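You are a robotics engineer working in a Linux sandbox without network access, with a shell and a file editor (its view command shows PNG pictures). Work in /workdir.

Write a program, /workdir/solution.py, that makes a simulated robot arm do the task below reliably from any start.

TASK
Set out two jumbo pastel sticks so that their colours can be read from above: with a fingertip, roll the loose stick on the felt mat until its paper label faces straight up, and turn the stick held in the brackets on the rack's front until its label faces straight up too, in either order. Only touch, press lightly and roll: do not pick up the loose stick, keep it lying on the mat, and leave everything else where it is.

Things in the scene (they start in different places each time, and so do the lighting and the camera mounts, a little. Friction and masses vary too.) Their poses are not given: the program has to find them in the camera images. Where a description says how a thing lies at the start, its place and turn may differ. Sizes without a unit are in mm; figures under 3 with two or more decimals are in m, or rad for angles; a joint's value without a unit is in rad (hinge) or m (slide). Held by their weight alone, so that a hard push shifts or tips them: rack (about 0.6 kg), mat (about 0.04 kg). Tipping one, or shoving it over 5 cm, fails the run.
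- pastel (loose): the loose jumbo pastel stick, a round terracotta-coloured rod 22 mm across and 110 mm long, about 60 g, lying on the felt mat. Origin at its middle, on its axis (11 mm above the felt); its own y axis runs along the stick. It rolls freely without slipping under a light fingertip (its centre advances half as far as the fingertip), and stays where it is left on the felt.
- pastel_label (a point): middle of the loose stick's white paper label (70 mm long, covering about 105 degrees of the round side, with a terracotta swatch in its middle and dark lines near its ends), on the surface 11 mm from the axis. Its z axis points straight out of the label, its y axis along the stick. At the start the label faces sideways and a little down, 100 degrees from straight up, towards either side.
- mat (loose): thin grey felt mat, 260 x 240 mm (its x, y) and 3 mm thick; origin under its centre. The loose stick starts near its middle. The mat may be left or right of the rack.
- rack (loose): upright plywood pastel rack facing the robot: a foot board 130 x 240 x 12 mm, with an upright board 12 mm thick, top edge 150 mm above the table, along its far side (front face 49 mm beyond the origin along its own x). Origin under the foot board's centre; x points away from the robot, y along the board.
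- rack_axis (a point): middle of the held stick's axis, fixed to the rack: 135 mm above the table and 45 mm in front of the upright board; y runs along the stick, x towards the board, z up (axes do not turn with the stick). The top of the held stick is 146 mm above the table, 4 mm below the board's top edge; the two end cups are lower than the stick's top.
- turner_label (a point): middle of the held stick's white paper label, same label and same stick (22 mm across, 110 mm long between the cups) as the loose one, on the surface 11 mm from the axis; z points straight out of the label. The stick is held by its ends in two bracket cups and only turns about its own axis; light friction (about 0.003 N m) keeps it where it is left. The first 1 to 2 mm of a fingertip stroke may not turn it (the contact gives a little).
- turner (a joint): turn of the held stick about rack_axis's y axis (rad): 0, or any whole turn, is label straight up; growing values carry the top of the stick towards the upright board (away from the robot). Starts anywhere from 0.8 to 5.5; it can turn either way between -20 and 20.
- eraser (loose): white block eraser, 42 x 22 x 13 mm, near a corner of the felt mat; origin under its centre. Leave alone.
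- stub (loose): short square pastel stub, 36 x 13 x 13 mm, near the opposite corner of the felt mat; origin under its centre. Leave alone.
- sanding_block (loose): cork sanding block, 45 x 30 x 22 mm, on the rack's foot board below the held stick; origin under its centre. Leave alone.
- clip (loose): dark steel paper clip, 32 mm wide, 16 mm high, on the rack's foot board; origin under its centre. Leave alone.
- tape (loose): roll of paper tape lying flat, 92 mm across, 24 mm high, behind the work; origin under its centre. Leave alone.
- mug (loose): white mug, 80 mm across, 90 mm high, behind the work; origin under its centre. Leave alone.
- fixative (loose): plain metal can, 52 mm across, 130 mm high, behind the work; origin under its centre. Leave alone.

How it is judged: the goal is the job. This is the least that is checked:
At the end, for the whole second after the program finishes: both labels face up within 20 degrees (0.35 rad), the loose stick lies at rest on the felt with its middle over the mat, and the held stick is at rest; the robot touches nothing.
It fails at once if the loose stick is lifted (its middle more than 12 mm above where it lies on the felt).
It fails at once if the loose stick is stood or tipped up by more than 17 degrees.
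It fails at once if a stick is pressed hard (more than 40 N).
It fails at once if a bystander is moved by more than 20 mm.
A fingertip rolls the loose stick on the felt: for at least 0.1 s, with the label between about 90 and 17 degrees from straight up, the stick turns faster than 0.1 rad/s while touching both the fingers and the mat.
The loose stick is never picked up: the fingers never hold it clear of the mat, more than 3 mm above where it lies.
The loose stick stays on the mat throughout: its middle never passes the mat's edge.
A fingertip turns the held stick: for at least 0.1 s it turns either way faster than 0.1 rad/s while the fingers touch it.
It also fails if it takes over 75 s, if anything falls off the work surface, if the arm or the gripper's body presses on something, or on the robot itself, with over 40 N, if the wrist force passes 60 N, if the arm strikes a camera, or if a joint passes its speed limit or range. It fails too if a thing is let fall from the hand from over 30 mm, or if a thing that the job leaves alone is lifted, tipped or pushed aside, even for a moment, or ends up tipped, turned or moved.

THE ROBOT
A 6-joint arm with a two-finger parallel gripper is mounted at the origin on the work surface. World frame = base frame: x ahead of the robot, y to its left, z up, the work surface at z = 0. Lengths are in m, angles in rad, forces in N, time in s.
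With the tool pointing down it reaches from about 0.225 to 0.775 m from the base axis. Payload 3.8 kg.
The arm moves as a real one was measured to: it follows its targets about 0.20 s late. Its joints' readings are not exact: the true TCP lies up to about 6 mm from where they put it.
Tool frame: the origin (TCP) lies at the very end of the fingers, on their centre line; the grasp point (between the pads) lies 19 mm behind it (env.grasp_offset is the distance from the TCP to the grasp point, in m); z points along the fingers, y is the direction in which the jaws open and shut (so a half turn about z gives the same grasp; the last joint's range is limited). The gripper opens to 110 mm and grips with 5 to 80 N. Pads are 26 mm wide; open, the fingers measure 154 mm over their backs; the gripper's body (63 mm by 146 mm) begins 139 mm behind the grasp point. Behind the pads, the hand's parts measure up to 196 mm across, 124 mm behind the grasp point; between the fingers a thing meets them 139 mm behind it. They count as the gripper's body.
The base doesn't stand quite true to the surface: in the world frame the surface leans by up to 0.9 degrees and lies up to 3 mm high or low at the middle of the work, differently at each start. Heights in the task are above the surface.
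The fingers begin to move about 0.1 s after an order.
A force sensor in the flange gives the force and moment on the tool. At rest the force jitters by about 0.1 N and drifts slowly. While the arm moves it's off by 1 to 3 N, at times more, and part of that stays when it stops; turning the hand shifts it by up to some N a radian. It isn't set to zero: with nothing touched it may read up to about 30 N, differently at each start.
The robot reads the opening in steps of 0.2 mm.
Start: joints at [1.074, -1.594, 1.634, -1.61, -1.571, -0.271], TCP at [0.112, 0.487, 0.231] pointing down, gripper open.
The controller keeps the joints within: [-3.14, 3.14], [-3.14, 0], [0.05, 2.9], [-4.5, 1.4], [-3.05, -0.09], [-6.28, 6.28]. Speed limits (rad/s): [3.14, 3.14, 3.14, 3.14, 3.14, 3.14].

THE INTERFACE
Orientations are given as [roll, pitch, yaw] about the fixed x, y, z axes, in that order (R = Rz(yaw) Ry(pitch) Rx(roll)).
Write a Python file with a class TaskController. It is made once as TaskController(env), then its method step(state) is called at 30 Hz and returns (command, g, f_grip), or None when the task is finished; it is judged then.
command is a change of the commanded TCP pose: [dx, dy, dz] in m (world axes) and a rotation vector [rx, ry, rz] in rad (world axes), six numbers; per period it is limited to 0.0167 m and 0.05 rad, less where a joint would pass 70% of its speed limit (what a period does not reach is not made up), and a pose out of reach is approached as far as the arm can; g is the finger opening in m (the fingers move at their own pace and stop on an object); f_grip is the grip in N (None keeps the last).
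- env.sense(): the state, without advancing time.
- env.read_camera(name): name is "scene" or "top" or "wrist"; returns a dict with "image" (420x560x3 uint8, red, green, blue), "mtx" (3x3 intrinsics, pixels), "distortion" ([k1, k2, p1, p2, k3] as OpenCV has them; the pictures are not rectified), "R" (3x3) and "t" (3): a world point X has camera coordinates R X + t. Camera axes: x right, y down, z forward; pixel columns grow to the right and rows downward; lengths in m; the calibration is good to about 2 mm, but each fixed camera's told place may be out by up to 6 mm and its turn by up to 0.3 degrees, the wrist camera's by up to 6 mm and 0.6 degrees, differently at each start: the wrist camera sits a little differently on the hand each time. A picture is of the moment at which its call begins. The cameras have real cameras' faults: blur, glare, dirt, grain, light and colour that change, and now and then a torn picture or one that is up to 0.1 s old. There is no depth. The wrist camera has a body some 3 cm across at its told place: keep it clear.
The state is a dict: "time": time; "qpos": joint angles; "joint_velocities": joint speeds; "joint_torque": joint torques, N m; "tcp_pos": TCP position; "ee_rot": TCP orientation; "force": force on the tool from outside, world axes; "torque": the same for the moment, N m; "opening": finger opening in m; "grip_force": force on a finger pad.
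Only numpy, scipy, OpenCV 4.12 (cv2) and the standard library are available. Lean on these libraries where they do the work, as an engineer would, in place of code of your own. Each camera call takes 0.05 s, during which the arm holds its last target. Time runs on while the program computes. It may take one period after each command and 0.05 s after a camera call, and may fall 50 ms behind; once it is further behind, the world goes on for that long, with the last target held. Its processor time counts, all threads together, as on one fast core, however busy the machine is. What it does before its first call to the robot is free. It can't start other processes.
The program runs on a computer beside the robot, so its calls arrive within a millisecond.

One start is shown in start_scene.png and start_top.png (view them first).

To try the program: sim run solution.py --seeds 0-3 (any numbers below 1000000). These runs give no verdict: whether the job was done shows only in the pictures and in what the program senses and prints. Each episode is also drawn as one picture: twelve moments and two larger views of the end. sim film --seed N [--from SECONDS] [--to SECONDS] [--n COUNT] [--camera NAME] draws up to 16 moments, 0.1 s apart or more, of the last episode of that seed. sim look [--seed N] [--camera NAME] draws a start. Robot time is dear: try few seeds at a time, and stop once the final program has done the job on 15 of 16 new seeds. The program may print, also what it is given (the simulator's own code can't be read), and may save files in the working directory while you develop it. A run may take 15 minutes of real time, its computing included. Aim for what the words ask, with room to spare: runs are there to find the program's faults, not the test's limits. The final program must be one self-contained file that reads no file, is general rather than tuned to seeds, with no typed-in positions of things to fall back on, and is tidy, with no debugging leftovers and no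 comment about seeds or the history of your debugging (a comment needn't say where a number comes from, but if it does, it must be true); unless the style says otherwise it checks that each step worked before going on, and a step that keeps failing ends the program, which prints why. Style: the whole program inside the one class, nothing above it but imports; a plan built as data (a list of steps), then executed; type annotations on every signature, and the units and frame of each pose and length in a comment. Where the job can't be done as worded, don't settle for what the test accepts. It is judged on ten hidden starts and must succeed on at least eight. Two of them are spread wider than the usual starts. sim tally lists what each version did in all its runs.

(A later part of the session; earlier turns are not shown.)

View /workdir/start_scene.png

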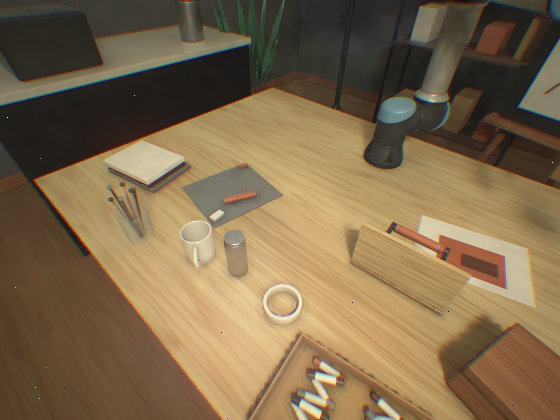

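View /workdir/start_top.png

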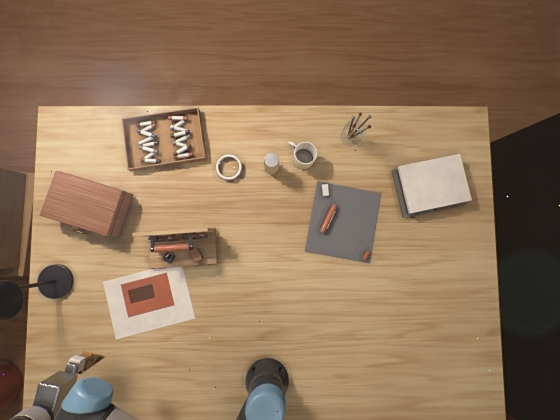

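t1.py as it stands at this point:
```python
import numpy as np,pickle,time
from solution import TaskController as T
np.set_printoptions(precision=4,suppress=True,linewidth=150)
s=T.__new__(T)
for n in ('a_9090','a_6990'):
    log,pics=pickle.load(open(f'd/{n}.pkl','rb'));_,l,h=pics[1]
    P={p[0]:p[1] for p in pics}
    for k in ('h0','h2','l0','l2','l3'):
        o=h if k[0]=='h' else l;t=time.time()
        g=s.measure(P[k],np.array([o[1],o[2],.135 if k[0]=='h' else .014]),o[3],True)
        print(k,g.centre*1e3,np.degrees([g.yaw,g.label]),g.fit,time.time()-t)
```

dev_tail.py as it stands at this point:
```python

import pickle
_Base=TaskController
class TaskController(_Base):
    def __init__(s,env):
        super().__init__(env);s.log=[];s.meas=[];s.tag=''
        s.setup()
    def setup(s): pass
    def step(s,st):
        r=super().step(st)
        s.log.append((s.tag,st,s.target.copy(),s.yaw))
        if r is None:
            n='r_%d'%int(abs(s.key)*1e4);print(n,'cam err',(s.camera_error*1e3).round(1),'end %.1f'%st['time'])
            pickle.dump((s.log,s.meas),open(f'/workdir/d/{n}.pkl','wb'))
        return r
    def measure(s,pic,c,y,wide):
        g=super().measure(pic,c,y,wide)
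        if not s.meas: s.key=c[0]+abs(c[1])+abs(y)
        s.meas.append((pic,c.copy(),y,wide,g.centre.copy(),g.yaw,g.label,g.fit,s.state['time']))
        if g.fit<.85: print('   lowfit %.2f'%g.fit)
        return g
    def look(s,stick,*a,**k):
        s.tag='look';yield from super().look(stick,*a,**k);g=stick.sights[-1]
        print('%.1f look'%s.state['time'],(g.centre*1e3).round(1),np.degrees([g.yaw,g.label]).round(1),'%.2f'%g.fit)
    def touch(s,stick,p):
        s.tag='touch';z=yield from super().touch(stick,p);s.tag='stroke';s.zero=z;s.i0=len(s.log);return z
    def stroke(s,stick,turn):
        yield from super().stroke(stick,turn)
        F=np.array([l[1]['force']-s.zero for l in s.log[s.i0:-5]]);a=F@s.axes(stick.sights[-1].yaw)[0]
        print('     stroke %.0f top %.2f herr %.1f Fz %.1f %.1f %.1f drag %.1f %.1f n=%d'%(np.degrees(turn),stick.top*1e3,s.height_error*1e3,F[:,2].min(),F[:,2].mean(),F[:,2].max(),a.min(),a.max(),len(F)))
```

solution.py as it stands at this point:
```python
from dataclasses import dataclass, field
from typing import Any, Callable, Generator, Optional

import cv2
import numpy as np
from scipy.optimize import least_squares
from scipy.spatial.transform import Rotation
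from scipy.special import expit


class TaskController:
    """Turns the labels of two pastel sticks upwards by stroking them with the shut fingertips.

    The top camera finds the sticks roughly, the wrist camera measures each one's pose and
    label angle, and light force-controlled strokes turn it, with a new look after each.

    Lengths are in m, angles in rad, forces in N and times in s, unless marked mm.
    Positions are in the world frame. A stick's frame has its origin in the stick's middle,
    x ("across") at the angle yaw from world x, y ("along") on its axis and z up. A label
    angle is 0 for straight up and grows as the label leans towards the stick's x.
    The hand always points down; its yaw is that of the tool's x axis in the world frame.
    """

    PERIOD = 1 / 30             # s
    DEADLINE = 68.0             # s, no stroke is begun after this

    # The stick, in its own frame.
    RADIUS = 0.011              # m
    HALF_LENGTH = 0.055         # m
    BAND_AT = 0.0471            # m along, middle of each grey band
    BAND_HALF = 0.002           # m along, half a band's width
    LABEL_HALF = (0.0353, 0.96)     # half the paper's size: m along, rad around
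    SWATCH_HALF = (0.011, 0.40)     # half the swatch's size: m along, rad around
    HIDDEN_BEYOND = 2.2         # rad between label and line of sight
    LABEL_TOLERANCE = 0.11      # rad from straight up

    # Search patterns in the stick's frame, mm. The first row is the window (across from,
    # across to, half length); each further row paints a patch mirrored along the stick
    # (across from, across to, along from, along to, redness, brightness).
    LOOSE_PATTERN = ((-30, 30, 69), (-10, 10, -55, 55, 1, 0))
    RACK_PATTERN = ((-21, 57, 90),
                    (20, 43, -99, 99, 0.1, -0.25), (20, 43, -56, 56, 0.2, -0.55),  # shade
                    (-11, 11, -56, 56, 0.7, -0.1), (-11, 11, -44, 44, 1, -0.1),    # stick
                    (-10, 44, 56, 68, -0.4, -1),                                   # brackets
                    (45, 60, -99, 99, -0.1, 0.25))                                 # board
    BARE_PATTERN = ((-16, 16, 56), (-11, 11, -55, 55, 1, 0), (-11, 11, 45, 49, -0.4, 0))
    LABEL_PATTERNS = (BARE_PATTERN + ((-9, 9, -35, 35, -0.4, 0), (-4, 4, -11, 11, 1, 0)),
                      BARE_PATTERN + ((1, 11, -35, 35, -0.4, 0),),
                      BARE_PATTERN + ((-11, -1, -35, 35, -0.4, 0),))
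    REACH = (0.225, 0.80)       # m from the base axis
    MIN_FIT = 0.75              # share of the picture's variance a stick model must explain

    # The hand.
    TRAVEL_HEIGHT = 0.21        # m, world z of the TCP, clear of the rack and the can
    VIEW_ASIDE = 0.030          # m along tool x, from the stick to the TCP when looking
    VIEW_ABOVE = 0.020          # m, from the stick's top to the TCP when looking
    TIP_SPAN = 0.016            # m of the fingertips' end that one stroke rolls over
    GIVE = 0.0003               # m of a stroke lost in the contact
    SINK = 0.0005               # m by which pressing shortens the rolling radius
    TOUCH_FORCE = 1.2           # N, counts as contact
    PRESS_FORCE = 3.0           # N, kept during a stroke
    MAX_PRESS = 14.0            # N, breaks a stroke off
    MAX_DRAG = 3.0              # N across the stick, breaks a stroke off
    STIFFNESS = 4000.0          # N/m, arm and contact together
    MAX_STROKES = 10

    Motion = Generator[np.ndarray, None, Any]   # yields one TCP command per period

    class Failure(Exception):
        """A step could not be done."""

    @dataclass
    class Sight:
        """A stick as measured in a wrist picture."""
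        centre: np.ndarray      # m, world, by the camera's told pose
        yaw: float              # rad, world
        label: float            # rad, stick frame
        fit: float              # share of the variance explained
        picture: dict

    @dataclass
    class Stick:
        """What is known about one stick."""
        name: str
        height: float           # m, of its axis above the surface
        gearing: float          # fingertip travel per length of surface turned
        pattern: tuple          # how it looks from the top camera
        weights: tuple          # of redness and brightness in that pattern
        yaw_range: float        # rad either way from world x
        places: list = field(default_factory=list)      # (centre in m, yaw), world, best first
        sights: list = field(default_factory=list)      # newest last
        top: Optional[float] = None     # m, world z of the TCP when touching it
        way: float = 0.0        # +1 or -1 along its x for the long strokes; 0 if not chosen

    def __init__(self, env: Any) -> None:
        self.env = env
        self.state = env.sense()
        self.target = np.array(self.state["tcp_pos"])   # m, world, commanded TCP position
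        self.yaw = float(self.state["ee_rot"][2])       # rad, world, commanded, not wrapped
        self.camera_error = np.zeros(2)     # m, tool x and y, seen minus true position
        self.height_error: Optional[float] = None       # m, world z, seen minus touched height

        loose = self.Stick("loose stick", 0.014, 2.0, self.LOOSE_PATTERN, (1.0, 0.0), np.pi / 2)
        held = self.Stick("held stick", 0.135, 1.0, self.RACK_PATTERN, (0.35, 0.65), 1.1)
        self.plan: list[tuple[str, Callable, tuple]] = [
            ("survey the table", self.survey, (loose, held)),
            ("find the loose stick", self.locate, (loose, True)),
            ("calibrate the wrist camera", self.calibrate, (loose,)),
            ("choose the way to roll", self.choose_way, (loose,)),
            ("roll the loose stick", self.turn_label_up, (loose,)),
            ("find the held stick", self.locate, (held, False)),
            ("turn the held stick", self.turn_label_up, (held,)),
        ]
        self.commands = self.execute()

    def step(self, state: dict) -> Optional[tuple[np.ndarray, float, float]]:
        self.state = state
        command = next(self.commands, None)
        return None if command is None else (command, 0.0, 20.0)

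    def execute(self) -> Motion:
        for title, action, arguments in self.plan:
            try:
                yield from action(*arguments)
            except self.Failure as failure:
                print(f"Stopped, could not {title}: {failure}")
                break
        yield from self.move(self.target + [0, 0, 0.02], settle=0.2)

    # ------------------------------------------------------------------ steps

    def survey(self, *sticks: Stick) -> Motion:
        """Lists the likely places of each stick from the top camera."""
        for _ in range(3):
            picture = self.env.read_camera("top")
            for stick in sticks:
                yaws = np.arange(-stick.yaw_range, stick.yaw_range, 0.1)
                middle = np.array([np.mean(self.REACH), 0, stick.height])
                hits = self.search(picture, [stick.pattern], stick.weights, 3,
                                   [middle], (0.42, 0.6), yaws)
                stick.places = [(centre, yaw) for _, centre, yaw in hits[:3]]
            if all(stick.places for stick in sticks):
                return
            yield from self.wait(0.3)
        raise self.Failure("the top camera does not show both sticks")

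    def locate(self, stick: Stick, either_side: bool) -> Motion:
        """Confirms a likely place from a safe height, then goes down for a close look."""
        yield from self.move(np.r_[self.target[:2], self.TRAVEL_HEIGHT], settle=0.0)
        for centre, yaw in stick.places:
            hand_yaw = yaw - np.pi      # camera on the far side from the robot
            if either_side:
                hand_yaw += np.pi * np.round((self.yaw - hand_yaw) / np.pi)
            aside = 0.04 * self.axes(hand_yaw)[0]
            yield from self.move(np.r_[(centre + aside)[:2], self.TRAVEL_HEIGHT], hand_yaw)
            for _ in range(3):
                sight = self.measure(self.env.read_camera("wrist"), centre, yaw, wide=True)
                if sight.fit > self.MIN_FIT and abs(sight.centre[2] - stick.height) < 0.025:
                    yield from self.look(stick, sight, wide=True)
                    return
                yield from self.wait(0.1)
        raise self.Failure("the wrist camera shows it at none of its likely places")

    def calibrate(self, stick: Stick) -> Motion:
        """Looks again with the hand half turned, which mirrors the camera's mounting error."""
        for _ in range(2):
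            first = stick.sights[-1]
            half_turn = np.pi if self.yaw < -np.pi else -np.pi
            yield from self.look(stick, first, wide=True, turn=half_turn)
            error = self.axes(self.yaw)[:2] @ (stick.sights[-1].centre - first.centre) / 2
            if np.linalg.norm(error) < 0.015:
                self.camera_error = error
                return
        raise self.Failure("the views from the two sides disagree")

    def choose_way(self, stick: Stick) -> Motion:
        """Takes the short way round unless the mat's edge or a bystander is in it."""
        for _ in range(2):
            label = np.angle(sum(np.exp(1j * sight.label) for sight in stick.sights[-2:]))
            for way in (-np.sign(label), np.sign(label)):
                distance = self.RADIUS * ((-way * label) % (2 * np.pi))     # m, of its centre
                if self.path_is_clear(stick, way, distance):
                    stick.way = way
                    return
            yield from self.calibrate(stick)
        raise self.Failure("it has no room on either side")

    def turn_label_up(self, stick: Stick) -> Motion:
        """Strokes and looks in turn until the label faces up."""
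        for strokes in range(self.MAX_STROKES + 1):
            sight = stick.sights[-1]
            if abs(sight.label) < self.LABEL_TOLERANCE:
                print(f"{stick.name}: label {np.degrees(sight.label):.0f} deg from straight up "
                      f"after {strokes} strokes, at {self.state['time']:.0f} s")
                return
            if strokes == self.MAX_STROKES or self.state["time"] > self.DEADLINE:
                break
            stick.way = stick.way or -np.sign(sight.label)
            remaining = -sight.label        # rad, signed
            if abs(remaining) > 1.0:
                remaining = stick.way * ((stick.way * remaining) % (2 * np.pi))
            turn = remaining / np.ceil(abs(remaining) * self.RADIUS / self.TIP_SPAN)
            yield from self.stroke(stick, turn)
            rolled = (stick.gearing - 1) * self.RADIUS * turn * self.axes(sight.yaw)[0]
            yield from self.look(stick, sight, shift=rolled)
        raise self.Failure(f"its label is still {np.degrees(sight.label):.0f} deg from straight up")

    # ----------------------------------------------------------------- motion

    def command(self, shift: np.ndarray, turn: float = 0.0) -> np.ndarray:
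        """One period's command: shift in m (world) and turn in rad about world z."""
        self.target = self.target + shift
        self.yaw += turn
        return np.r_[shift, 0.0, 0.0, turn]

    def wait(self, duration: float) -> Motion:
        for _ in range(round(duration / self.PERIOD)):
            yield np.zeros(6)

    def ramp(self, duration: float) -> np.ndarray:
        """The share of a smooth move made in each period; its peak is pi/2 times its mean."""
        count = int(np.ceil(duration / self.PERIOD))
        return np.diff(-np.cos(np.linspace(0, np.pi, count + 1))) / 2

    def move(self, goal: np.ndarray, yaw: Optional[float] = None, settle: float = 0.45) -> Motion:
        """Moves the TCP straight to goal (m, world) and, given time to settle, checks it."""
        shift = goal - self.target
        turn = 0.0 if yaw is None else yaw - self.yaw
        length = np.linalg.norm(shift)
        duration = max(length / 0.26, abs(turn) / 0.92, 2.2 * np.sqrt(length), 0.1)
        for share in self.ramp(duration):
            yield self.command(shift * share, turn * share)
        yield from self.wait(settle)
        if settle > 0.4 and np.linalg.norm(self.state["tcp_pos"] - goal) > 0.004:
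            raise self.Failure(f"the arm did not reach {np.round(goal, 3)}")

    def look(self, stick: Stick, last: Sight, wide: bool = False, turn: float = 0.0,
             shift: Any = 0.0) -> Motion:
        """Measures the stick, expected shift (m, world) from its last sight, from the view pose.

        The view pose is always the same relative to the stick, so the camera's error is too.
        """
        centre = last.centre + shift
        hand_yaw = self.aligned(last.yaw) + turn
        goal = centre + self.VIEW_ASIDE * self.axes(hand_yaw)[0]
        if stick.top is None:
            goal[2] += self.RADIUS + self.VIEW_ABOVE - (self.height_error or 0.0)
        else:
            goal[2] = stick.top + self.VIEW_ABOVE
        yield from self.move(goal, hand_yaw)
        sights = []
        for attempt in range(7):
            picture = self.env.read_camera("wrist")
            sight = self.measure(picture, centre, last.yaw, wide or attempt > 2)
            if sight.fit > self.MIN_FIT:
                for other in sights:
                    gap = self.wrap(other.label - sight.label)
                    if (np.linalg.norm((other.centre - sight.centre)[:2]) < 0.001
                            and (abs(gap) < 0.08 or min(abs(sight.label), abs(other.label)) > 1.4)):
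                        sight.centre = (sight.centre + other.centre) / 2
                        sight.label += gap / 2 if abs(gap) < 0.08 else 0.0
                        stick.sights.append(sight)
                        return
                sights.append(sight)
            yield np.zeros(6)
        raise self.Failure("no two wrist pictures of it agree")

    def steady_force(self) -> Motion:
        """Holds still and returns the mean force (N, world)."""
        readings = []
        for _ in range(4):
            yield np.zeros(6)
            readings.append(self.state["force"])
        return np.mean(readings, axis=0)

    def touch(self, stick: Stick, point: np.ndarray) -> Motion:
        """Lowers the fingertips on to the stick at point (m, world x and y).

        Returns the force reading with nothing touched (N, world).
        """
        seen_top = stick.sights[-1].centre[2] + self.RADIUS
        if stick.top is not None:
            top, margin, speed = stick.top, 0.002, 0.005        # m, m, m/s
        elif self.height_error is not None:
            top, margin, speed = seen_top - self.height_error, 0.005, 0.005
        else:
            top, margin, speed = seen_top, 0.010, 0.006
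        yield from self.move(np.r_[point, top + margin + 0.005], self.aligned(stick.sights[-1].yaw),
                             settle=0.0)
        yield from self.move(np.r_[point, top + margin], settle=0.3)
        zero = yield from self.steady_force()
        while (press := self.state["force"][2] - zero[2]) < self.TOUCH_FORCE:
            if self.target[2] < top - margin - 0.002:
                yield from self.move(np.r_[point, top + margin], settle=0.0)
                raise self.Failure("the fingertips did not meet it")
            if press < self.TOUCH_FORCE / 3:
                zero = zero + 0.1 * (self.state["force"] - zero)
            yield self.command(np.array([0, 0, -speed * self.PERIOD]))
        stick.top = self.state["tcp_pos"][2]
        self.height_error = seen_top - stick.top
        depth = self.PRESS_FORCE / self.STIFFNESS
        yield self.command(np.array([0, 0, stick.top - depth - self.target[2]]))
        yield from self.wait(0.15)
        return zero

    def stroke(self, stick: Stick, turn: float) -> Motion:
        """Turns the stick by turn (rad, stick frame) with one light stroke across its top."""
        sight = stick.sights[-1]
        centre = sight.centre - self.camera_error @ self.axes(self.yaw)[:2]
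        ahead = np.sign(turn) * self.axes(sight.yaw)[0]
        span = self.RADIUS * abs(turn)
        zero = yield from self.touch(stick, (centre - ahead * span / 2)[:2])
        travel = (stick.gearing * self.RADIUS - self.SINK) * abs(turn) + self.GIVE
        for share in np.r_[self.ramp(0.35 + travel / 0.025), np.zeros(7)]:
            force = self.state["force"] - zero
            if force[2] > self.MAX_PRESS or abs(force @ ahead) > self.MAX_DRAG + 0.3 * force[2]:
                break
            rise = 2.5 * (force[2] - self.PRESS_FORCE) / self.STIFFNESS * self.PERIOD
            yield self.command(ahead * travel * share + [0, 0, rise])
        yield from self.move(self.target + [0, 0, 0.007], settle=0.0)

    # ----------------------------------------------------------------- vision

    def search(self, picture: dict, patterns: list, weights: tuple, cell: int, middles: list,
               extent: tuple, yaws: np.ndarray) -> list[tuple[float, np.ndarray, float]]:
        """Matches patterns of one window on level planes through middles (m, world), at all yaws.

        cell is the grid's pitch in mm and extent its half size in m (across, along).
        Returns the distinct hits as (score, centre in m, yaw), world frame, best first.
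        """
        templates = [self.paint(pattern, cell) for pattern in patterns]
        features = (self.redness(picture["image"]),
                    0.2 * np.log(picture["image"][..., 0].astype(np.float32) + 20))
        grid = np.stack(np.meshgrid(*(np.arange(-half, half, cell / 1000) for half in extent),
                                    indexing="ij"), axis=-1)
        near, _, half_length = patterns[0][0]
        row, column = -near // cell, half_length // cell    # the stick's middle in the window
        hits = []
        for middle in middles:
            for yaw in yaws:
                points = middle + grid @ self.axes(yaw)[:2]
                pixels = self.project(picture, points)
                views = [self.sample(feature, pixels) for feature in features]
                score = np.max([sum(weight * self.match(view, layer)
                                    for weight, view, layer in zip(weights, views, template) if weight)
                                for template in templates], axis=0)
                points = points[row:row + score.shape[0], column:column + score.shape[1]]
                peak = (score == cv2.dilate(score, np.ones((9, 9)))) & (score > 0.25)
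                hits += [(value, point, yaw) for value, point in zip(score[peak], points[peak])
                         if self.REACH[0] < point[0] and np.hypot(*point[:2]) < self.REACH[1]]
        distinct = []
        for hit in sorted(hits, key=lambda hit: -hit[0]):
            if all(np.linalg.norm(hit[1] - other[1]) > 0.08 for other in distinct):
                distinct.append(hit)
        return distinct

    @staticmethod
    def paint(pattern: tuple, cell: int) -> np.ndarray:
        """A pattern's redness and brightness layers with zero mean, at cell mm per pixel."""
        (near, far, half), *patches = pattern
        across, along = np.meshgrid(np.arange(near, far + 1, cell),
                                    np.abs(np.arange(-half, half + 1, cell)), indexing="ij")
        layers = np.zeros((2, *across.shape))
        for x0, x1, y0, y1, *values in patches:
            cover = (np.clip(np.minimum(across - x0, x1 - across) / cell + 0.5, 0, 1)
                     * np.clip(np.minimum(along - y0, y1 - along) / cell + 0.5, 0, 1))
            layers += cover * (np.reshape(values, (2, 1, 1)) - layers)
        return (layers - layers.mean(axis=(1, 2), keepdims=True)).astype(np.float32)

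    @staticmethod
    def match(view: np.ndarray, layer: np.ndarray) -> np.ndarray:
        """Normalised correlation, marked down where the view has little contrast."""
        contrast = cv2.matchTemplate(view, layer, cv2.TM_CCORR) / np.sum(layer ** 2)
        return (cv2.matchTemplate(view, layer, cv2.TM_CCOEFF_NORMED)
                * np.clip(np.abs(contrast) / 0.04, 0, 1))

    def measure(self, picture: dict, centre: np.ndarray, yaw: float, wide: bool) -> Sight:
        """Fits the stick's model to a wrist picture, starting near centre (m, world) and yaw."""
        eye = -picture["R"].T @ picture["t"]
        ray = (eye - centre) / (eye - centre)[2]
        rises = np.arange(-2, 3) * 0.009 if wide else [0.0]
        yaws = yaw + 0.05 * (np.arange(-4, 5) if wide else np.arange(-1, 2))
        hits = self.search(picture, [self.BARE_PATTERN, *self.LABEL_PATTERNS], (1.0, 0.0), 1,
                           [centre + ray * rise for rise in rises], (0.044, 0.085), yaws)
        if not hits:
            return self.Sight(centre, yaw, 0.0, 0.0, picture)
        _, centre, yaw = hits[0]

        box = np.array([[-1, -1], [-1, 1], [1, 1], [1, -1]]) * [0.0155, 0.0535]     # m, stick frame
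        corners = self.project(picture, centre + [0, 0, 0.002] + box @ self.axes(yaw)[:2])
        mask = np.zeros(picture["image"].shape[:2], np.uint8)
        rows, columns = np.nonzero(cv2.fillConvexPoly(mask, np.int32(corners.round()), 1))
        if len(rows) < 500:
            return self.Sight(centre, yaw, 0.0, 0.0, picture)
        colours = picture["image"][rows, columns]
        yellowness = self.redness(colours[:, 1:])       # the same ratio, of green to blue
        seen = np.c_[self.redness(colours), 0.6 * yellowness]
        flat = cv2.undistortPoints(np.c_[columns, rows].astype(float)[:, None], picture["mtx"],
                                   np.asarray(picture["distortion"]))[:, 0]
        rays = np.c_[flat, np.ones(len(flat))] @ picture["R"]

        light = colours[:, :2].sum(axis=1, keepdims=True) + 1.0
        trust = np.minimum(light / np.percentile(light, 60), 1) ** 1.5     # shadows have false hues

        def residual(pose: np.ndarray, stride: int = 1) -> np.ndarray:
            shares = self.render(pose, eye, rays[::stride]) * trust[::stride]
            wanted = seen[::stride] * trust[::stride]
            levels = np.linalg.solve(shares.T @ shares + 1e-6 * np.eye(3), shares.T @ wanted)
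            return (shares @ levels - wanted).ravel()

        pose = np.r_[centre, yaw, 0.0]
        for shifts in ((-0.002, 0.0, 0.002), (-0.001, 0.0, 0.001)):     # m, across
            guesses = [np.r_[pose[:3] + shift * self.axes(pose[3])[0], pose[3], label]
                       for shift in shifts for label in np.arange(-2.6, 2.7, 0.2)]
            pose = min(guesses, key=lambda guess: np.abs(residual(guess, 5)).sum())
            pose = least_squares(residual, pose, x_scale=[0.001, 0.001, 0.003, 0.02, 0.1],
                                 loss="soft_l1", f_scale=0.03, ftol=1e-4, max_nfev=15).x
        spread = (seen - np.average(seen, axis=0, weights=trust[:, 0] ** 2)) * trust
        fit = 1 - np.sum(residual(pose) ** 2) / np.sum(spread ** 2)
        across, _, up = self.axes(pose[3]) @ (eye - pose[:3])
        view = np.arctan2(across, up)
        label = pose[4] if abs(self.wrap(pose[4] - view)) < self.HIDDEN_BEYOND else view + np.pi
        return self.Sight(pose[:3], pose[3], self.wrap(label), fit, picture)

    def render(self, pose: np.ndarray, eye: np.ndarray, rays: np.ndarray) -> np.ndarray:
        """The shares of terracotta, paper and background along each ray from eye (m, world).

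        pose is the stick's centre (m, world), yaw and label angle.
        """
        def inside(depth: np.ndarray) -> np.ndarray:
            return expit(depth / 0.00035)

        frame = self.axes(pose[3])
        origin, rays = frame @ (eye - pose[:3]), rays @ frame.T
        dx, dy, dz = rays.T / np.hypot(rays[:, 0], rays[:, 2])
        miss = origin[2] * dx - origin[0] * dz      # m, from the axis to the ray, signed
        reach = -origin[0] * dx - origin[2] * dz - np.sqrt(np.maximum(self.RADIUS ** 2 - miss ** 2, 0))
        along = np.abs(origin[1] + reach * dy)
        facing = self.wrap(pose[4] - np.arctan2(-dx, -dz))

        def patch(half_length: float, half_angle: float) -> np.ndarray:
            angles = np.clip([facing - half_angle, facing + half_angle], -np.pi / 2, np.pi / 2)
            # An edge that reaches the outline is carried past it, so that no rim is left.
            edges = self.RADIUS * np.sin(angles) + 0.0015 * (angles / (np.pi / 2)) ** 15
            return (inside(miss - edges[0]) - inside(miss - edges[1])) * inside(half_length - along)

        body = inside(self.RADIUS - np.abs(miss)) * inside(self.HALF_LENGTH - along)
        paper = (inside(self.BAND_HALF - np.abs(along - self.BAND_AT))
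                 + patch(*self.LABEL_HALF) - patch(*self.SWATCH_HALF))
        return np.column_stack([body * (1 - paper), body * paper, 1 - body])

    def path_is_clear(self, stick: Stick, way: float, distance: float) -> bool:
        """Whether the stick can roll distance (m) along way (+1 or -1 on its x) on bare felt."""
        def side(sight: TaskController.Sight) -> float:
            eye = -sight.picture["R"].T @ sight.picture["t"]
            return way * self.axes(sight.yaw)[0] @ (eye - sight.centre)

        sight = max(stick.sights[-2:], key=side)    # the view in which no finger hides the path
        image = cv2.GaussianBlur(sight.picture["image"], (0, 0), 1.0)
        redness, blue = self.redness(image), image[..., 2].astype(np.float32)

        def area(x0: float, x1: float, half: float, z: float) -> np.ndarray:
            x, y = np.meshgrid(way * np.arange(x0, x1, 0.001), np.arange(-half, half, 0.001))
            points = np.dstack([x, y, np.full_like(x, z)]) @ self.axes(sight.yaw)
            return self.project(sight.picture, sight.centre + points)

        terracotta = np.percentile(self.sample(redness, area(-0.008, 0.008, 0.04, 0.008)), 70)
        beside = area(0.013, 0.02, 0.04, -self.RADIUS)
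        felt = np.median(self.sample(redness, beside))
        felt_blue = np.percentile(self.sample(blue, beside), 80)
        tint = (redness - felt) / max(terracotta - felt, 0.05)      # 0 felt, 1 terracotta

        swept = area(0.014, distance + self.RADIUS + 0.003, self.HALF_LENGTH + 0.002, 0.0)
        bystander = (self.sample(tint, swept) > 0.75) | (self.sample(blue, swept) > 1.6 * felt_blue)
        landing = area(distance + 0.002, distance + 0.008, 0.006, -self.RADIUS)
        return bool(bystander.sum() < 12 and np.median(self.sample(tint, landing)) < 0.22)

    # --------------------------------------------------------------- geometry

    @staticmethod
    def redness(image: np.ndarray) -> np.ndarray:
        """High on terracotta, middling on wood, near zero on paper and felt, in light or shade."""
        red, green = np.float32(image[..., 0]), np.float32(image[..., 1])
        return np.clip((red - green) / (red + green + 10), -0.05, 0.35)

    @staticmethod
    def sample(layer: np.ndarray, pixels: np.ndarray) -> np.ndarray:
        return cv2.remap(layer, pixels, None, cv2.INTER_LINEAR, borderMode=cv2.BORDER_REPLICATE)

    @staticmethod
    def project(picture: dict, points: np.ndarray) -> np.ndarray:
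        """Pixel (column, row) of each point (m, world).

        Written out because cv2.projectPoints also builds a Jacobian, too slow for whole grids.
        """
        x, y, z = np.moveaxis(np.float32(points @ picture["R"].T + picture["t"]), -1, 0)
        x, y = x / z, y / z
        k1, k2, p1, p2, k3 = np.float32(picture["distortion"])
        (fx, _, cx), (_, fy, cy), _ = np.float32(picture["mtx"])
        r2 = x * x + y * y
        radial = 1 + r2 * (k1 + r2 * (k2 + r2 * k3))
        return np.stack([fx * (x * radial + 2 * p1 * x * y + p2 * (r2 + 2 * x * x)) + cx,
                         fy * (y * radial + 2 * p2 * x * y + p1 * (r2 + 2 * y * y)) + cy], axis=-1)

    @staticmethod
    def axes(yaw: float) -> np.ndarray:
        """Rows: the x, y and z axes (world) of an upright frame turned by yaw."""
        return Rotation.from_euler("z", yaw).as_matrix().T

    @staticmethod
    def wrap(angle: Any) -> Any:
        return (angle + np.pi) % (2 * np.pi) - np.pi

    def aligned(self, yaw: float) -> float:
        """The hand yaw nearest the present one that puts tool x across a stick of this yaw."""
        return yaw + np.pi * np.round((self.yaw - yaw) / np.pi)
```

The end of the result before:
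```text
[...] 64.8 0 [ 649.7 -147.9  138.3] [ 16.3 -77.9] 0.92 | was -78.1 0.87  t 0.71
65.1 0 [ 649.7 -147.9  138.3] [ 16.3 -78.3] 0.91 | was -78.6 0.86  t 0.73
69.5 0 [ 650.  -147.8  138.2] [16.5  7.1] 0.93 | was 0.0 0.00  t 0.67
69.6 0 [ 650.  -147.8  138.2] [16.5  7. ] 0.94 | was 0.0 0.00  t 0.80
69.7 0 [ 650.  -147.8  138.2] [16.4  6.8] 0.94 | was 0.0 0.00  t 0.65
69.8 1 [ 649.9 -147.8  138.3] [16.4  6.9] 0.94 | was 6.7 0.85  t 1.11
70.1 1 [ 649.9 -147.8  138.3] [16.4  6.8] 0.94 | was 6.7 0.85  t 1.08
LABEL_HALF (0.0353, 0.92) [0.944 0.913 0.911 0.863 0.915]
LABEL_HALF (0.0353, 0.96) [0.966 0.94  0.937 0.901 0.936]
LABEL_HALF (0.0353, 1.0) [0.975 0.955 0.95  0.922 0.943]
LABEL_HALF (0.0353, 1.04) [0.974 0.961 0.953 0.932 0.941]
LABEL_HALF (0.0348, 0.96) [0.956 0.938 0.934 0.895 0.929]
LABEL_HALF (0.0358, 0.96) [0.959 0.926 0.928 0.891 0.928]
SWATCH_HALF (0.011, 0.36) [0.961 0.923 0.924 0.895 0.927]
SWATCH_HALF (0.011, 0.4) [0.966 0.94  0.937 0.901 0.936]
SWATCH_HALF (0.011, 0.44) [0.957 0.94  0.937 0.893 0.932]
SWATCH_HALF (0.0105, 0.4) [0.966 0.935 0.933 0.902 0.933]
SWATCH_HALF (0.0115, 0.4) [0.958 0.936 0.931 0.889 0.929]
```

```bash
cd /workdir; python3 - <<'E'
s=open('solution.py').read()
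def rep(a,b):
    global s
    assert s.count(a)==1,a
    s=s.replace(a,b)
def between(a,b,new):
    global s
    i=s.index(a);j=s.index(b,i);s=s[:i]+new+s[j:]
rep("    LABEL_HALF = (0.0353, 0.96) ","    PAPER_RADIUS = 0.0115       # m, the label stands a little proud\n    LABEL_HALF = (0.0353, 0.94) ")
rep("(0.011, 0.40)  ","(0.011, 0.39)  ")
rep("edges = self.RADIUS * np.sin","edges = self.PAPER_RADIUS * np.sin")
rep("    LABEL_TOLERANCE = 0.11      # rad from straight up\n","    AIM = 0.12                  # rad from straight up, needs no further stroke\n    ACCEPTABLE = 0.22           # rad from straight up, will do after two corrections\n")
rep("TRAVEL_HEIGHT = 0.21 ","TRAVEL_HEIGHT = 0.19 ")
rep("    VIEW_ASIDE =","    TRAVEL_REACH = 0.745        # m from the base axis, at that height\n    VIEW_ASIDE =")
rep("TIP_SPAN = 0.016 ","TIP_SPAN = 0.015 ")
rep("DEADLINE = 68.0 ","DEADLINE = 67.0 ")
rep("MIN_FIT = 0.75 ","MIN_FIT = 0.7  ")
rep("        self.camera_error = np.zeros(2) ","        self.overview: dict = {}            # the top camera's picture\n        self.camera_error = np.zeros(2) ")
between('            ("find the loose stick"','        self.commands','''            ("find the loose stick", self.locate, (loose, self.yaw_facing_mat_edge)),
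            ("calibrate the wrist camera", self.calibrate, (loose,)),
            ("choose the way to roll", self.choose_way, (loose,)),
            ("roll the loose stick", self.turn_label_up, (loose,)),
            ("find the held stick", self.locate, (held, self.yaw_facing_robot)),
            ("look closely at the held stick", self.look, (held,)),
            ("turn the held stick", self.turn_label_up, (held,)),
        ]
''')
rep('''            picture = self.env.read_camera("top")''','''            self.overview = self.env.read_camera("top")''')
rep("self.search(picture, [stick.pattern]","self.search(self.overview, [stick.pattern]")
between("    def locate(","    # ----------------------------------------------------------------- motion",'''    def locate(self, stick: Stick, hand_yaw: Callable[[np.ndarray, float], float]) -> Motion:
        """Tries the likely places from a safe height until the wrist camera shows the stick."""
        yield from self.move(self.overhead(self.target), settle=0.0)
        for centre, yaw in stick.places:
            sight = yield from self.look_from_above(centre, yaw, hand_yaw(centre, yaw))
            if sight and abs(sight.centre[2] - stick.height) < 0.025:
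                stick.sights.append(sight)
                return
        raise self.Failure("the wrist camera shows it at none of its likely places")

    def calibrate(self, stick: Stick) -> Motion:
        """Finds the wrist camera's error in the close view.

        A half turn of the hand mirrors that error, so the stick truly lies midway between
        the places where it is seen before and after the turn.
        """
        first = stick.sights[-1]
        hand_yaw = self.yaw + (np.pi if self.yaw < -np.pi else -np.pi)
        for _ in range(2):
            second = yield from self.look_from_above(first.centre, first.yaw, hand_yaw)
            if second and np.linalg.norm(second.centre - first.centre) < 0.03:
                stick.sights.append(second)
                yield from self.look(stick)
                error = stick.sights[-1].centre - (first.centre + second.centre) / 2
                self.camera_error = self.axes(self.yaw)[:2] @ error
                return
        raise self.Failure("the views from the two sides do not agree")

    def choose_way(self, stick: Stick) -> Motion:
        """Takes the short way round unless the mat's edge or a bystander is in it."""
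        for _ in range(2):
            label = np.angle(sum(np.exp(1j * sight.label) for sight in stick.sights))
            for way in (-np.sign(label), np.sign(label)):
                distance = self.RADIUS * ((-way * label) % (2 * np.pi))     # m, of its centre
                if self.path_is_clear(stick, way, distance):
                    stick.way = way
                    return
            yield from self.look(stick)
        raise self.Failure("it has no room on either side")

    def turn_label_up(self, stick: Stick) -> Motion:
        """Strokes and looks in turn until the label faces up."""
        strokes = corrections = misses = 0
        while abs(label := stick.sights[-1].label) > self.AIM:
            spent = strokes == self.MAX_STROKES or self.state["time"] > self.DEADLINE
            if abs(label) < self.ACCEPTABLE and (spent or corrections >= 2):
                break
            if spent:
                raise self.Failure(f"its label is still {np.degrees(label):.0f} deg from straight up")
            stick.way = stick.way or -np.sign(label)
            remaining = -label if abs(label) < 1.0 else stick.way * (-stick.way * label % (2 * np.pi))
            turn = remaining / np.ceil(abs(remaining) * self.RADIUS / self.TIP_SPAN)
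            if (yield from self.stroke(stick, turn)):
                strokes += 1
                corrections += abs(label) < 2 * self.ACCEPTABLE
                yield from self.look(stick, (stick.gearing - 1) * self.RADIUS * turn)
            elif (misses := misses + 1) < 3:
                stick.top = self.height_error = None
                yield from self.look(stick)
            else:
                raise self.Failure("the fingertips keep missing it")
        print(f"{stick.name}: label {np.degrees(label):.0f} deg from straight up "
              f"after {strokes} strokes, at {self.state['time']:.0f} s")

    def look(self, stick: Stick, rolled: float = 0.0) -> Motion:
        """Measures the stick, which has rolled (m along its x) since it was last seen, close up.

        The view is always the same relative to the stick, so the camera's error is too.
        """
        last = stick.sights[-1]
        centre = last.centre + rolled * self.axes(last.yaw)[0]
        hand_yaw = self.aligned(last.yaw)
        goal = centre + self.VIEW_ASIDE * self.axes(hand_yaw)[0]
        goal[2] = self.expected_top(stick) + self.VIEW_ABOVE
        for lift in (0.0, 0.01):        # m; the second try shifts any glare or dirt
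            yield from self.move(goal + [0, 0, lift], hand_yaw)
            if sight := (yield from self.observe(centre, last.yaw, wide=lift > 0)):
                stick.sights.append(sight)
                return
        raise self.Failure("the wrist camera gives no clear close view of it")

''')
between("    def command(","    def wait(",'''    def nudge(self, shift: np.ndarray) -> np.ndarray:
        """One period's command that shifts the TCP (m, world)."""
        self.target = self.target + shift
        return np.r_[shift, 0.0, 0.0, 0.0]

''')
s=s.replace("self.command(","self.nudge(")
between("    def move(","    def steady_force",'''    def move(self, goal: np.ndarray, yaw: Optional[float] = None, settle: float = 0.45) -> Motion:
        """Moves the TCP straight to goal (m, world) and the hand to yaw (rad, world).

        If the arm is given time to settle, whatever it fell short by is made up.
        """
        yaw = self.yaw if yaw is None else yaw
        change = np.r_[goal - self.target, 0.0, 0.0, yaw - self.yaw]
        self.target, self.yaw = goal, yaw
        for _ in range(3):
            length, angle = np.linalg.norm(change.reshape(2, 3), axis=1)
            duration = max(length / 0.26, angle / 0.92, length / 0.45 + angle / 1.3,
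                           2.2 * np.sqrt(length), 0.1)
            yield from (change * share for share in self.ramp(duration))
            yield from self.wait(settle)
            twist = (Rotation.from_euler("xyz", [np.pi, 0, yaw])
                     * Rotation.from_euler("xyz", self.state["ee_rot"]).inv())
            change = np.r_[goal - self.state["tcp_pos"], twist.as_rotvec()]
            if settle < 0.4 or (np.linalg.norm(change[:3]) < 0.002 and twist.magnitude() < 0.01):
                return
        self.target = np.array(self.state["tcp_pos"])
        raise self.Failure(f"the arm does not reach {np.round(goal, 3)}")

    def look_from_above(self, centre: np.ndarray, yaw: float, hand_yaw: float) -> Motion:
        """Returns the sight of a stick near centre (m, world) from travel height, or None."""
        yield from self.move(self.overhead(centre + self.VIEW_ASIDE * self.axes(hand_yaw)[0]), hand_yaw)
        return (yield from self.observe(centre, yaw, wide=True))

    def observe(self, centre: np.ndarray, yaw: float, wide: bool) -> Motion:
        """Returns the mean of two wrist pictures that agree on the stick, or None."""
        earlier = []
        for attempt in range(5):
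            sight = self.measure(self.env.read_camera("wrist"), centre, yaw, wide or attempt > 2)
            if sight.fit > self.MIN_FIT:
                for other in earlier:
                    gap = self.wrap(other.label - sight.label)
                    both_far = min(abs(sight.label), abs(other.label)) > 1.4
                    if (np.linalg.norm((other.centre - sight.centre)[:2]) < 0.001
                            and (abs(gap) < 0.08 or both_far)):
                        sight.centre = (sight.centre + other.centre) / 2
                        sight.label += gap / 2 if abs(gap) < 0.08 else 0.0
                        return sight
                earlier.append(sight)
                centre, yaw, wide = sight.centre, sight.yaw, False
            yield np.zeros(6)
        return None

''')
between("    def touch(","        yield from self.move(np.r_[point, top + margin + 0.005]",'''    def touch(self, stick: Stick, point: np.ndarray) -> Motion:
        """Lowers the fingertips on to the stick at point (m, world x and y).

        Returns the force read with nothing touched (N, world), or None if they met nothing.
        """
        top = self.expected_top(stick)
        margin = 0.002 if stick.top is not None else 0.010 if self.height_error is None else 0.005
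''')
rep('''                raise self.Failure("the fingertips did not meet it")''','''                return None''')
rep('''yield from self.move(np.r_[point, top + margin], settle=0.0)''','''yield from self.move(np.r_[point, top + margin + 0.005], settle=0.0)''')
rep("-speed * self.PERIOD","-self.TOUCH_SPEED * self.PERIOD")
rep("    TOUCH_FORCE =","    TOUCH_SPEED = 0.006         # m/s\n    TOUCH_FORCE =")
rep("self.height_error = seen_top - stick.top","self.height_error = stick.sights[-1].centre[2] + self.RADIUS - stick.top")
rep('''with one light stroke across its top."""''','''with one light stroke across its top.

        Returns whether the fingertips met it.
        """''')
rep("        travel = (stick.gearing","        if zero is None:\n            return False\n        travel = (stick.gearing")
rep("        yield from self.move(self.target + [0, 0, 0.007], settle=0.0)\n","        yield from self.move(self.target + [0, 0, 0.007], settle=0.0)\n        return True\n")
rep("sight = max(stick.sights[-2:], key=side)    # the view in which no finger hides the path","sight = max(stick.sights[::-1], key=side)   # a view in which no finger hides the path")
rep("    # --------------------------------------------------------------- geometry\n",'''    def yaw_facing_mat_edge(self, centre: np.ndarray, yaw: float) -> float:
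        """The hand yaw with tool x across the stick at centre (m, world), towards the nearer edge.

        After the calibrating half turn the fingers then work on the side with more felt.
        """
        across = np.arange(-0.15, 0.151, 0.003)     # m
        strip = np.dstack(np.meshgrid(across, np.arange(-0.02, 0.021, 0.004))) @ self.axes(yaw)[:2]
        pixels = self.project(self.overview, centre - [0, 0, self.RADIUS] + strip)
        colours = np.log(np.median(self.sample(self.overview["image"], pixels), axis=0) + 10)
        warmth = colours[:, 0] - colours[:, 2]
        felt = np.median(warmth[np.abs(np.abs(across) - 0.024) < 0.007])
        hand_yaw = yaw + (np.pi if across @ (warmth < felt + 0.15) > 0 else 0.0)
        return self.yaw + self.wrap(hand_yaw - self.yaw)

    # --------------------------------------------------------------- geometry

    @staticmethod
    def yaw_facing_robot(centre: np.ndarray, yaw: float) -> float:
        """The hand yaw that keeps the fingers in front of the rack's board, at any centre (m)."""
        return yaw - np.pi

    def overhead(self, point: np.ndarray) -> np.ndarray:
        """The place within reach at travel height that is nearest to point (both m, world)."""
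        return np.r_[point[:2] * min(1.0, self.TRAVEL_REACH / np.hypot(*point[:2])), self.TRAVEL_HEIGHT]

    def expected_top(self, stick: Stick) -> float:
        """World z (m) of the TCP on touching the stick: as last felt, or else as seen."""
        if stick.top is not None:
            return stick.top
        return stick.sights[-1].centre[2] + self.RADIUS - (self.height_error or 0.0)
''')
open('solution.py','w').write(s)

s=open('dev_tail.py').read()
between("    def look(","    def touch",'''    def observe(s,*a,**k):
        s.tag='look';e=np.linalg.norm(s.state['tcp_pos']-s.target);g=yield from super().observe(*a,**k)
        if g: print('%.1f look'%s.state['time'],(g.centre*1e3).round(1),np.degrees([g.yaw,g.label]).round(1),'%.2f e%.1f'%(g.fit,e*1e3))
        else: print('   NO SIGHT')
        return g
    def path_is_clear(s,st,w,d):
        r=super().path_is_clear(st,w,d)
        if not r: print('   BLOCKED',w,d)
        return r
''')
rep("        yield from super().stroke(stick,turn)\n","        ok=yield from super().stroke(stick,turn)\n        if not ok: print('   MISS');return ok\n")
s+="        return ok\n"
s=s.replace("g.fit<.85","g.fit<.8")
open('dev_tail.py','w').write(s)
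E
export OMP_NUM_THREADS=1; python3 t1.py; cat solution.py dev_tail.py > dev.py; sim run dev.py --seeds 1; sim run dev.py --seeds 147;  sim run dev.py --seeds 103
```

```text
h0 [663.3644 176.0547 139.3866] [ -8.4108 -63.0591] 0.9521455003400912 0.9806475639343262
h2 [663.6472 175.6039 139.5051] [ -8.5298 -64.6954] 0.9555354589915523 1.1518700122833252
l0 [ 635.1203 -267.7742   13.2101] [ 5.2958 96.791 ] 0.9869398562899798 1.0255789756774902
l2 [ 635.0617 -268.3294   13.1252] [ 5.2738 96.1173] 0.9834509253808634 1.1087543964385986
l3 [ 644.6409 -263.4362   13.0074] [ 5.2853 95.0151] 0.9608694875554165 0.9036939144134521
h0 [ 512.1202 -238.3388  135.7993] [-25.6577 -86.8497] 0.9556927197991681 1.17563796043396
h2 [ 512.0819 -238.691   135.9477] [-25.8507 -88.9985] 0.9638443394026579 1.1775236129760742
l0 [568.0137 136.7989  17.0431] [ 9.6551 95.487 ] 0.9848997541663415 1.094536304473877
l2 [567.9818 136.4791  17.0636] [ 9.6625 94.9152] 0.981473756111999 1.0472171306610107
l3 [568.6123 137.5451  16.9986] [ 9.7613 94.4886] 0.9837322071804948 0.943711519241333
seed 1: ran (40.33 s, 2.05 s of it while the program computed)
  peaks (forces smoothed over 0.04 s; joint_speed as a share of its limit): {'wrist_N': 3.03, 'joint_speed': 0.46}
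  printed:
    3.8 look [477.2 261.4  18.4] [-12.2 -94.1] 0.93 e0.2
    7.9 look [481.5 251.6  18.3] [-12.2 -94.2] 0.94 e0.0
    9.4 look [480.9 252.6  18.3] [-12.1 -96.4] 0.96 e0.3
         stroke 48 top 28.51 herr 0.8 Fz 1.7 2.3 2.8 drag -1.1 0.2 n=41
    15.4 look [490.3 250.6  18.2] [-12.1 -50.5] 0.96 e0.2
         stroke 50 top 28.15 herr 1.0 Fz 2.3 2.7 3.2 drag -0.6 0.2 n=42
    20.0 look [500.  248.6  18.1] [-12.2   2.4] 0.96 e0.2
    loose stick: label 2 deg from straight up after 2 strokes, at 20 s
    24.6 look [ 649.8 -148.   138.1] [  16.2 -169.4] 0.88 e0.1
    25.6 look [ 649.7 -147.9  138.2] [  16.2 -110.7] 0.89 e0.1
         stroke 55 top 148.18 herr 1.0 Fz 2.2 2.6 3.2 drag -0.8 -0.0 n=32
    30.2 look [ 649.7 -147.9  138.3] [ 16.3 -80.1] 0.90 e0.2
         stroke 40 top 148.24 herr 1.0 Fz 2.0 2.5 3.1 drag -0.7 -0.0 n=28
    34.3 look [ 649.6 -147.9  138.4] [ 16.3 -41.6] 0.94 e0.2
         stroke 42 top 148.26 herr 1.1 Fz 1.9 2.4 3.0 drag -0.9 0.1 n=29
    38.4 look [ 649.8 -147.9  138.2] [16.4  0.3] 0.94 e0.2
    held stick: label 0 deg from straight up after 3 strokes, at 38 s
    r_10051 cam err [ 2.4 -3.4] end 39.0
seed 1 drawn, picture: /workdir/pics/film_15_1.png
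1 run
seed 147: ran (35.74 s, 1.79 s of it while the program computed)
  peaks (forces smoothed over 0.04 s; joint_speed as a share of its limit): {'wrist_N': 3.24, 'joint_speed': 0.46}
  printed:
    3.4 look [473.6 264.2  10.8] [-4.9 96.2] 0.98 e0.2
    7.6 look [475.4 266.4  10.7] [-4.8 96.6] 0.98 e0.0
    9.1 look [474.7 267.3  10.7] [-4.7 98.1] 0.98 e0.3
         stroke -49 top 26.78 herr -5.0 Fz 2.3 2.8 3.2 drag -0.5 0.8 n=41
    14.0 look [465.5 267.9  11. ] [-4.6 47.8] 0.98 e0.2
         stroke -48 top 26.79 herr -4.8 Fz 2.1 2.7 3.6 drag -0.4 0.9 n=41
    18.5 look [455.8 268.8  10.8] [-4.7  1.5] 0.97 e0.2
    loose stick: label 2 deg from straight up after 2 strokes, at 18 s
    24.0 look [ 610.1 -320.   133.2] [  -9.6 -104.7] 0.97 e0.1
    25.0 look [ 610.2 -319.9  133.2] [  -9.6 -105.2] 0.96 e0.2
         stroke 53 top 149.28 herr -5.0 Fz 1.7 2.5 3.1 drag -0.7 0.1 n=31
    29.6 look [ 609.9 -319.9  133.2] [ -9.5 -61.1] 0.96 e0.2
         stroke 61 top 149.32 herr -5.1 Fz 2.3 2.8 3.2 drag -0.7 0.1 n=33
    33.7 look [ 610.2 -319.9  133.2] [-9.5 -0.6] 0.96 e0.2
    held stick: label -1 deg from straight up after 2 strokes, at 34 s
    r_7977 cam err [0. 2.] end 34.4
seed 147 drawn, picture: /workdir/pics/film_16_147.png
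1 run
seed 103: ran (41.08 s, 2.07 s of it while the program computed)
  peaks (forces smoothed over 0.04 s; joint_speed as a share of its limit): {'wrist_N': 3.28, 'joint_speed': 0.46}
  printed:
    3.3 look [448.2 294.6  12.9] [-4.5 95.7] 0.98 e0.2
    7.5 look [455.9 301.4  12.5] [-4.6 94.1] 0.98 e0.0
    9.1 look [454.8 301.8  12.8] [-4.5 96.1] 0.98 e0.3
         stroke -48 top 24.24 herr -0.4 Fz 1.9 2.7 3.4 drag -0.1 0.8 n=41
    14.9 look [445.8 302.3  12.9] [-4.5 48.3] 0.98 e0.2
         stroke -48 top 24.23 herr -0.3 Fz 1.9 2.6 3.1 drag -0.5 0.6 n=41
    19.4 look [435.8 303.   12.7] [-4.4  2.5] 0.98 e0.2
    loose stick: label 2 deg from straight up after 2 strokes, at 19 s
    25.0 look [ 577.4 -273.7  134.8] [-15.5 133.9] 0.95 e0.1
    26.1 look [ 577.3 -273.6  134.7] [ -15.3 -112.3] 0.95 e0.2
         stroke 56 top 146.22 herr -0.5 Fz 2.4 2.8 3.3 drag -0.9 0.1 n=32
    30.7 look [ 577.2 -273.6  134.8] [ -15.2 -104.2] 0.96 e0.2
         stroke 52 top 146.09 herr -0.3 Fz 1.8 2.7 3.3 drag -1.2 -0.3 n=31
    34.8 look [ 576.9 -273.5  134.7] [-15.2 -61.8] 0.95 e0.2
         stroke 62 top 146.14 herr -0.4 Fz 2.1 2.7 3.3 drag -1.1 -0.1 n=33
    39.1 look [ 577.2 -273.6  134.7] [-15.3   0.3] 0.95 e0.2
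    held stick: label 0 deg from straight up after 3 strokes, at 39 s
    r_8043 cam err [2.4 4. ] end 39.8
seed 103 drawn, picture: /workdir/pics/film_17_103.png
1 run
```

View /workdir/pics/film_17_103.png

```bash
cd /workdir; sed -i 's/PAPER_RADIUS = 0.0115/PAPER_RADIUS = 0.0112/; s/(0.0353, 0.94)/(0.0353, 0.98)/; s/HIDDEN_BEYOND = 2.2 /HIDDEN_BEYOND = 2.05/; s/(0.011, 0.39)/(0.011, 0.40)/' solution.py; OMP_NUM_THREADS=1 python3 t1.py
cat > t4.py <<'E'
# clearance check on saved views, real and with the path drawn
import numpy as np,pickle,cv2,sys
from solution import TaskController as T
s=T.__new__(T);V=[]
for n in sys.argv[1:]:
    log,M=pickle.load(open(f'd/{n}.pkl','rb'))
    st=T.Stick('',0,2,(),(),0);st.sights=[T.Sight(m[4],m[5],m[6],m[7],m[0]) for m in (M[1],M[3],M[5])]
    print(n,np.degrees(M[5][6]).round(),{w:''.join('o' if s.path_is_clear(st,w,d*1e-3) else 'X' for d in range(10,61,5)) for w in (1,-1)})
    g=st.sights[0];a,u=np.meshgrid(np.arange(100,-100,-.6),np.arange(110,-110,-.6),indexing='ij')
    for g in st.sights[:2]: V.append(s.sample(g.picture['image'],s.project(g.picture,g.centre-[0,0,.011]+np.dstack([a,u])@s.axes(g.yaw)[:2]*1e-3))[...,::-1])
cv2.imwrite('m.png',np.vstack([np.hstack(V[k::2]) for k in (0,1)]))
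E
python3 t4.py r_10051 r_7977 r_8043
```

View /workdir/m.png

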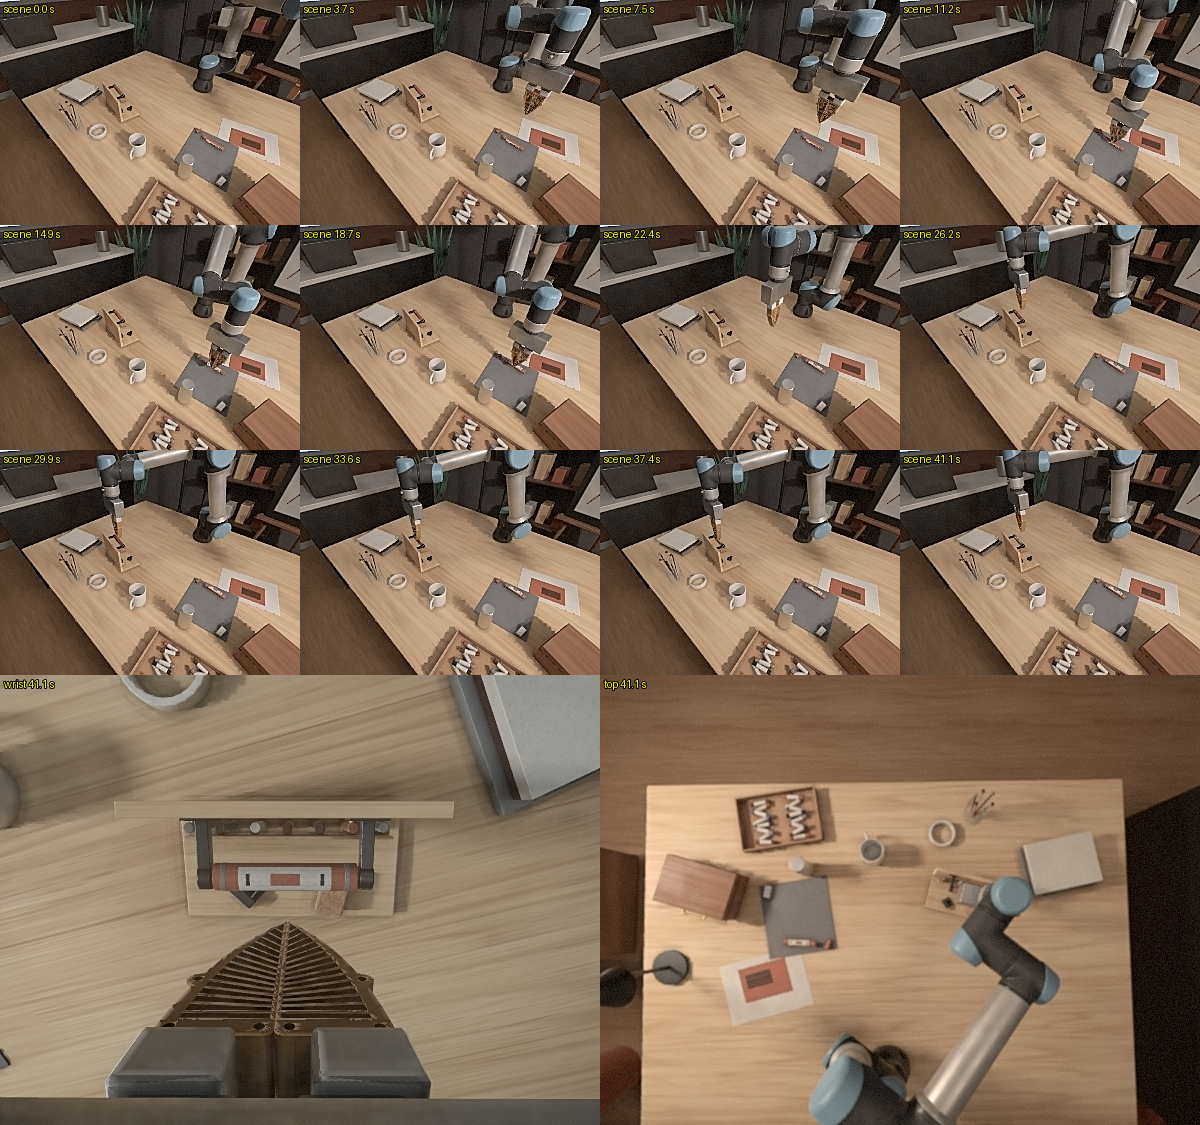

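```text
h0 [663.3649 176.0545 139.39  ] [ -8.412  -66.0291] 0.9521800328668713 1.0488817691802979
h2 [663.6514 175.6035 139.4991] [ -8.5297 -67.3439] 0.9554682472691234 1.1313822269439697
l0 [ 635.1226 -267.7742   13.2133] [  5.2959 100.0589] 0.9868249654917202 1.0284833908081055
l2 [ 635.0577 -268.33     13.1285] [ 5.2801 99.8697] 0.9836065633535488 1.079923391342163
l3 [ 644.6353 -263.4373   13.0006] [ 5.2754 99.481 ] 0.9606611571797299 0.8109514713287354
h0 [ 512.1221 -238.34    135.7998] [-25.6581 -90.7901] 0.9556208204457629 0.9374549388885498
h2 [ 512.0697 -238.6918  135.9764] [-25.8496 -92.4186] 0.9633882523510403 1.1028525829315186
l0 [568.0165 136.799   17.045 ] [ 9.6569 98.7987] 0.9847257468866965 1.078780174255371
l2 [567.9818 136.479   17.0633] [ 9.6612 98.7192] 0.9815821685680205 0.9368996620178223
l3 [568.5948 137.5426  16.9861] [ 9.757  99.2368] 0.9836601497571832 0.9296772480010986
r_10051 -96.0 {1: 'ooooooooooo', -1: 'XXXXXXXXXXX'}
r_7977 98.0 {1: 'ooooooooooo', -1: 'oooooooXXXX'}
r_8043 96.0 {1: 'ooooooooooo', -1: 'oooooooooXX'}
```

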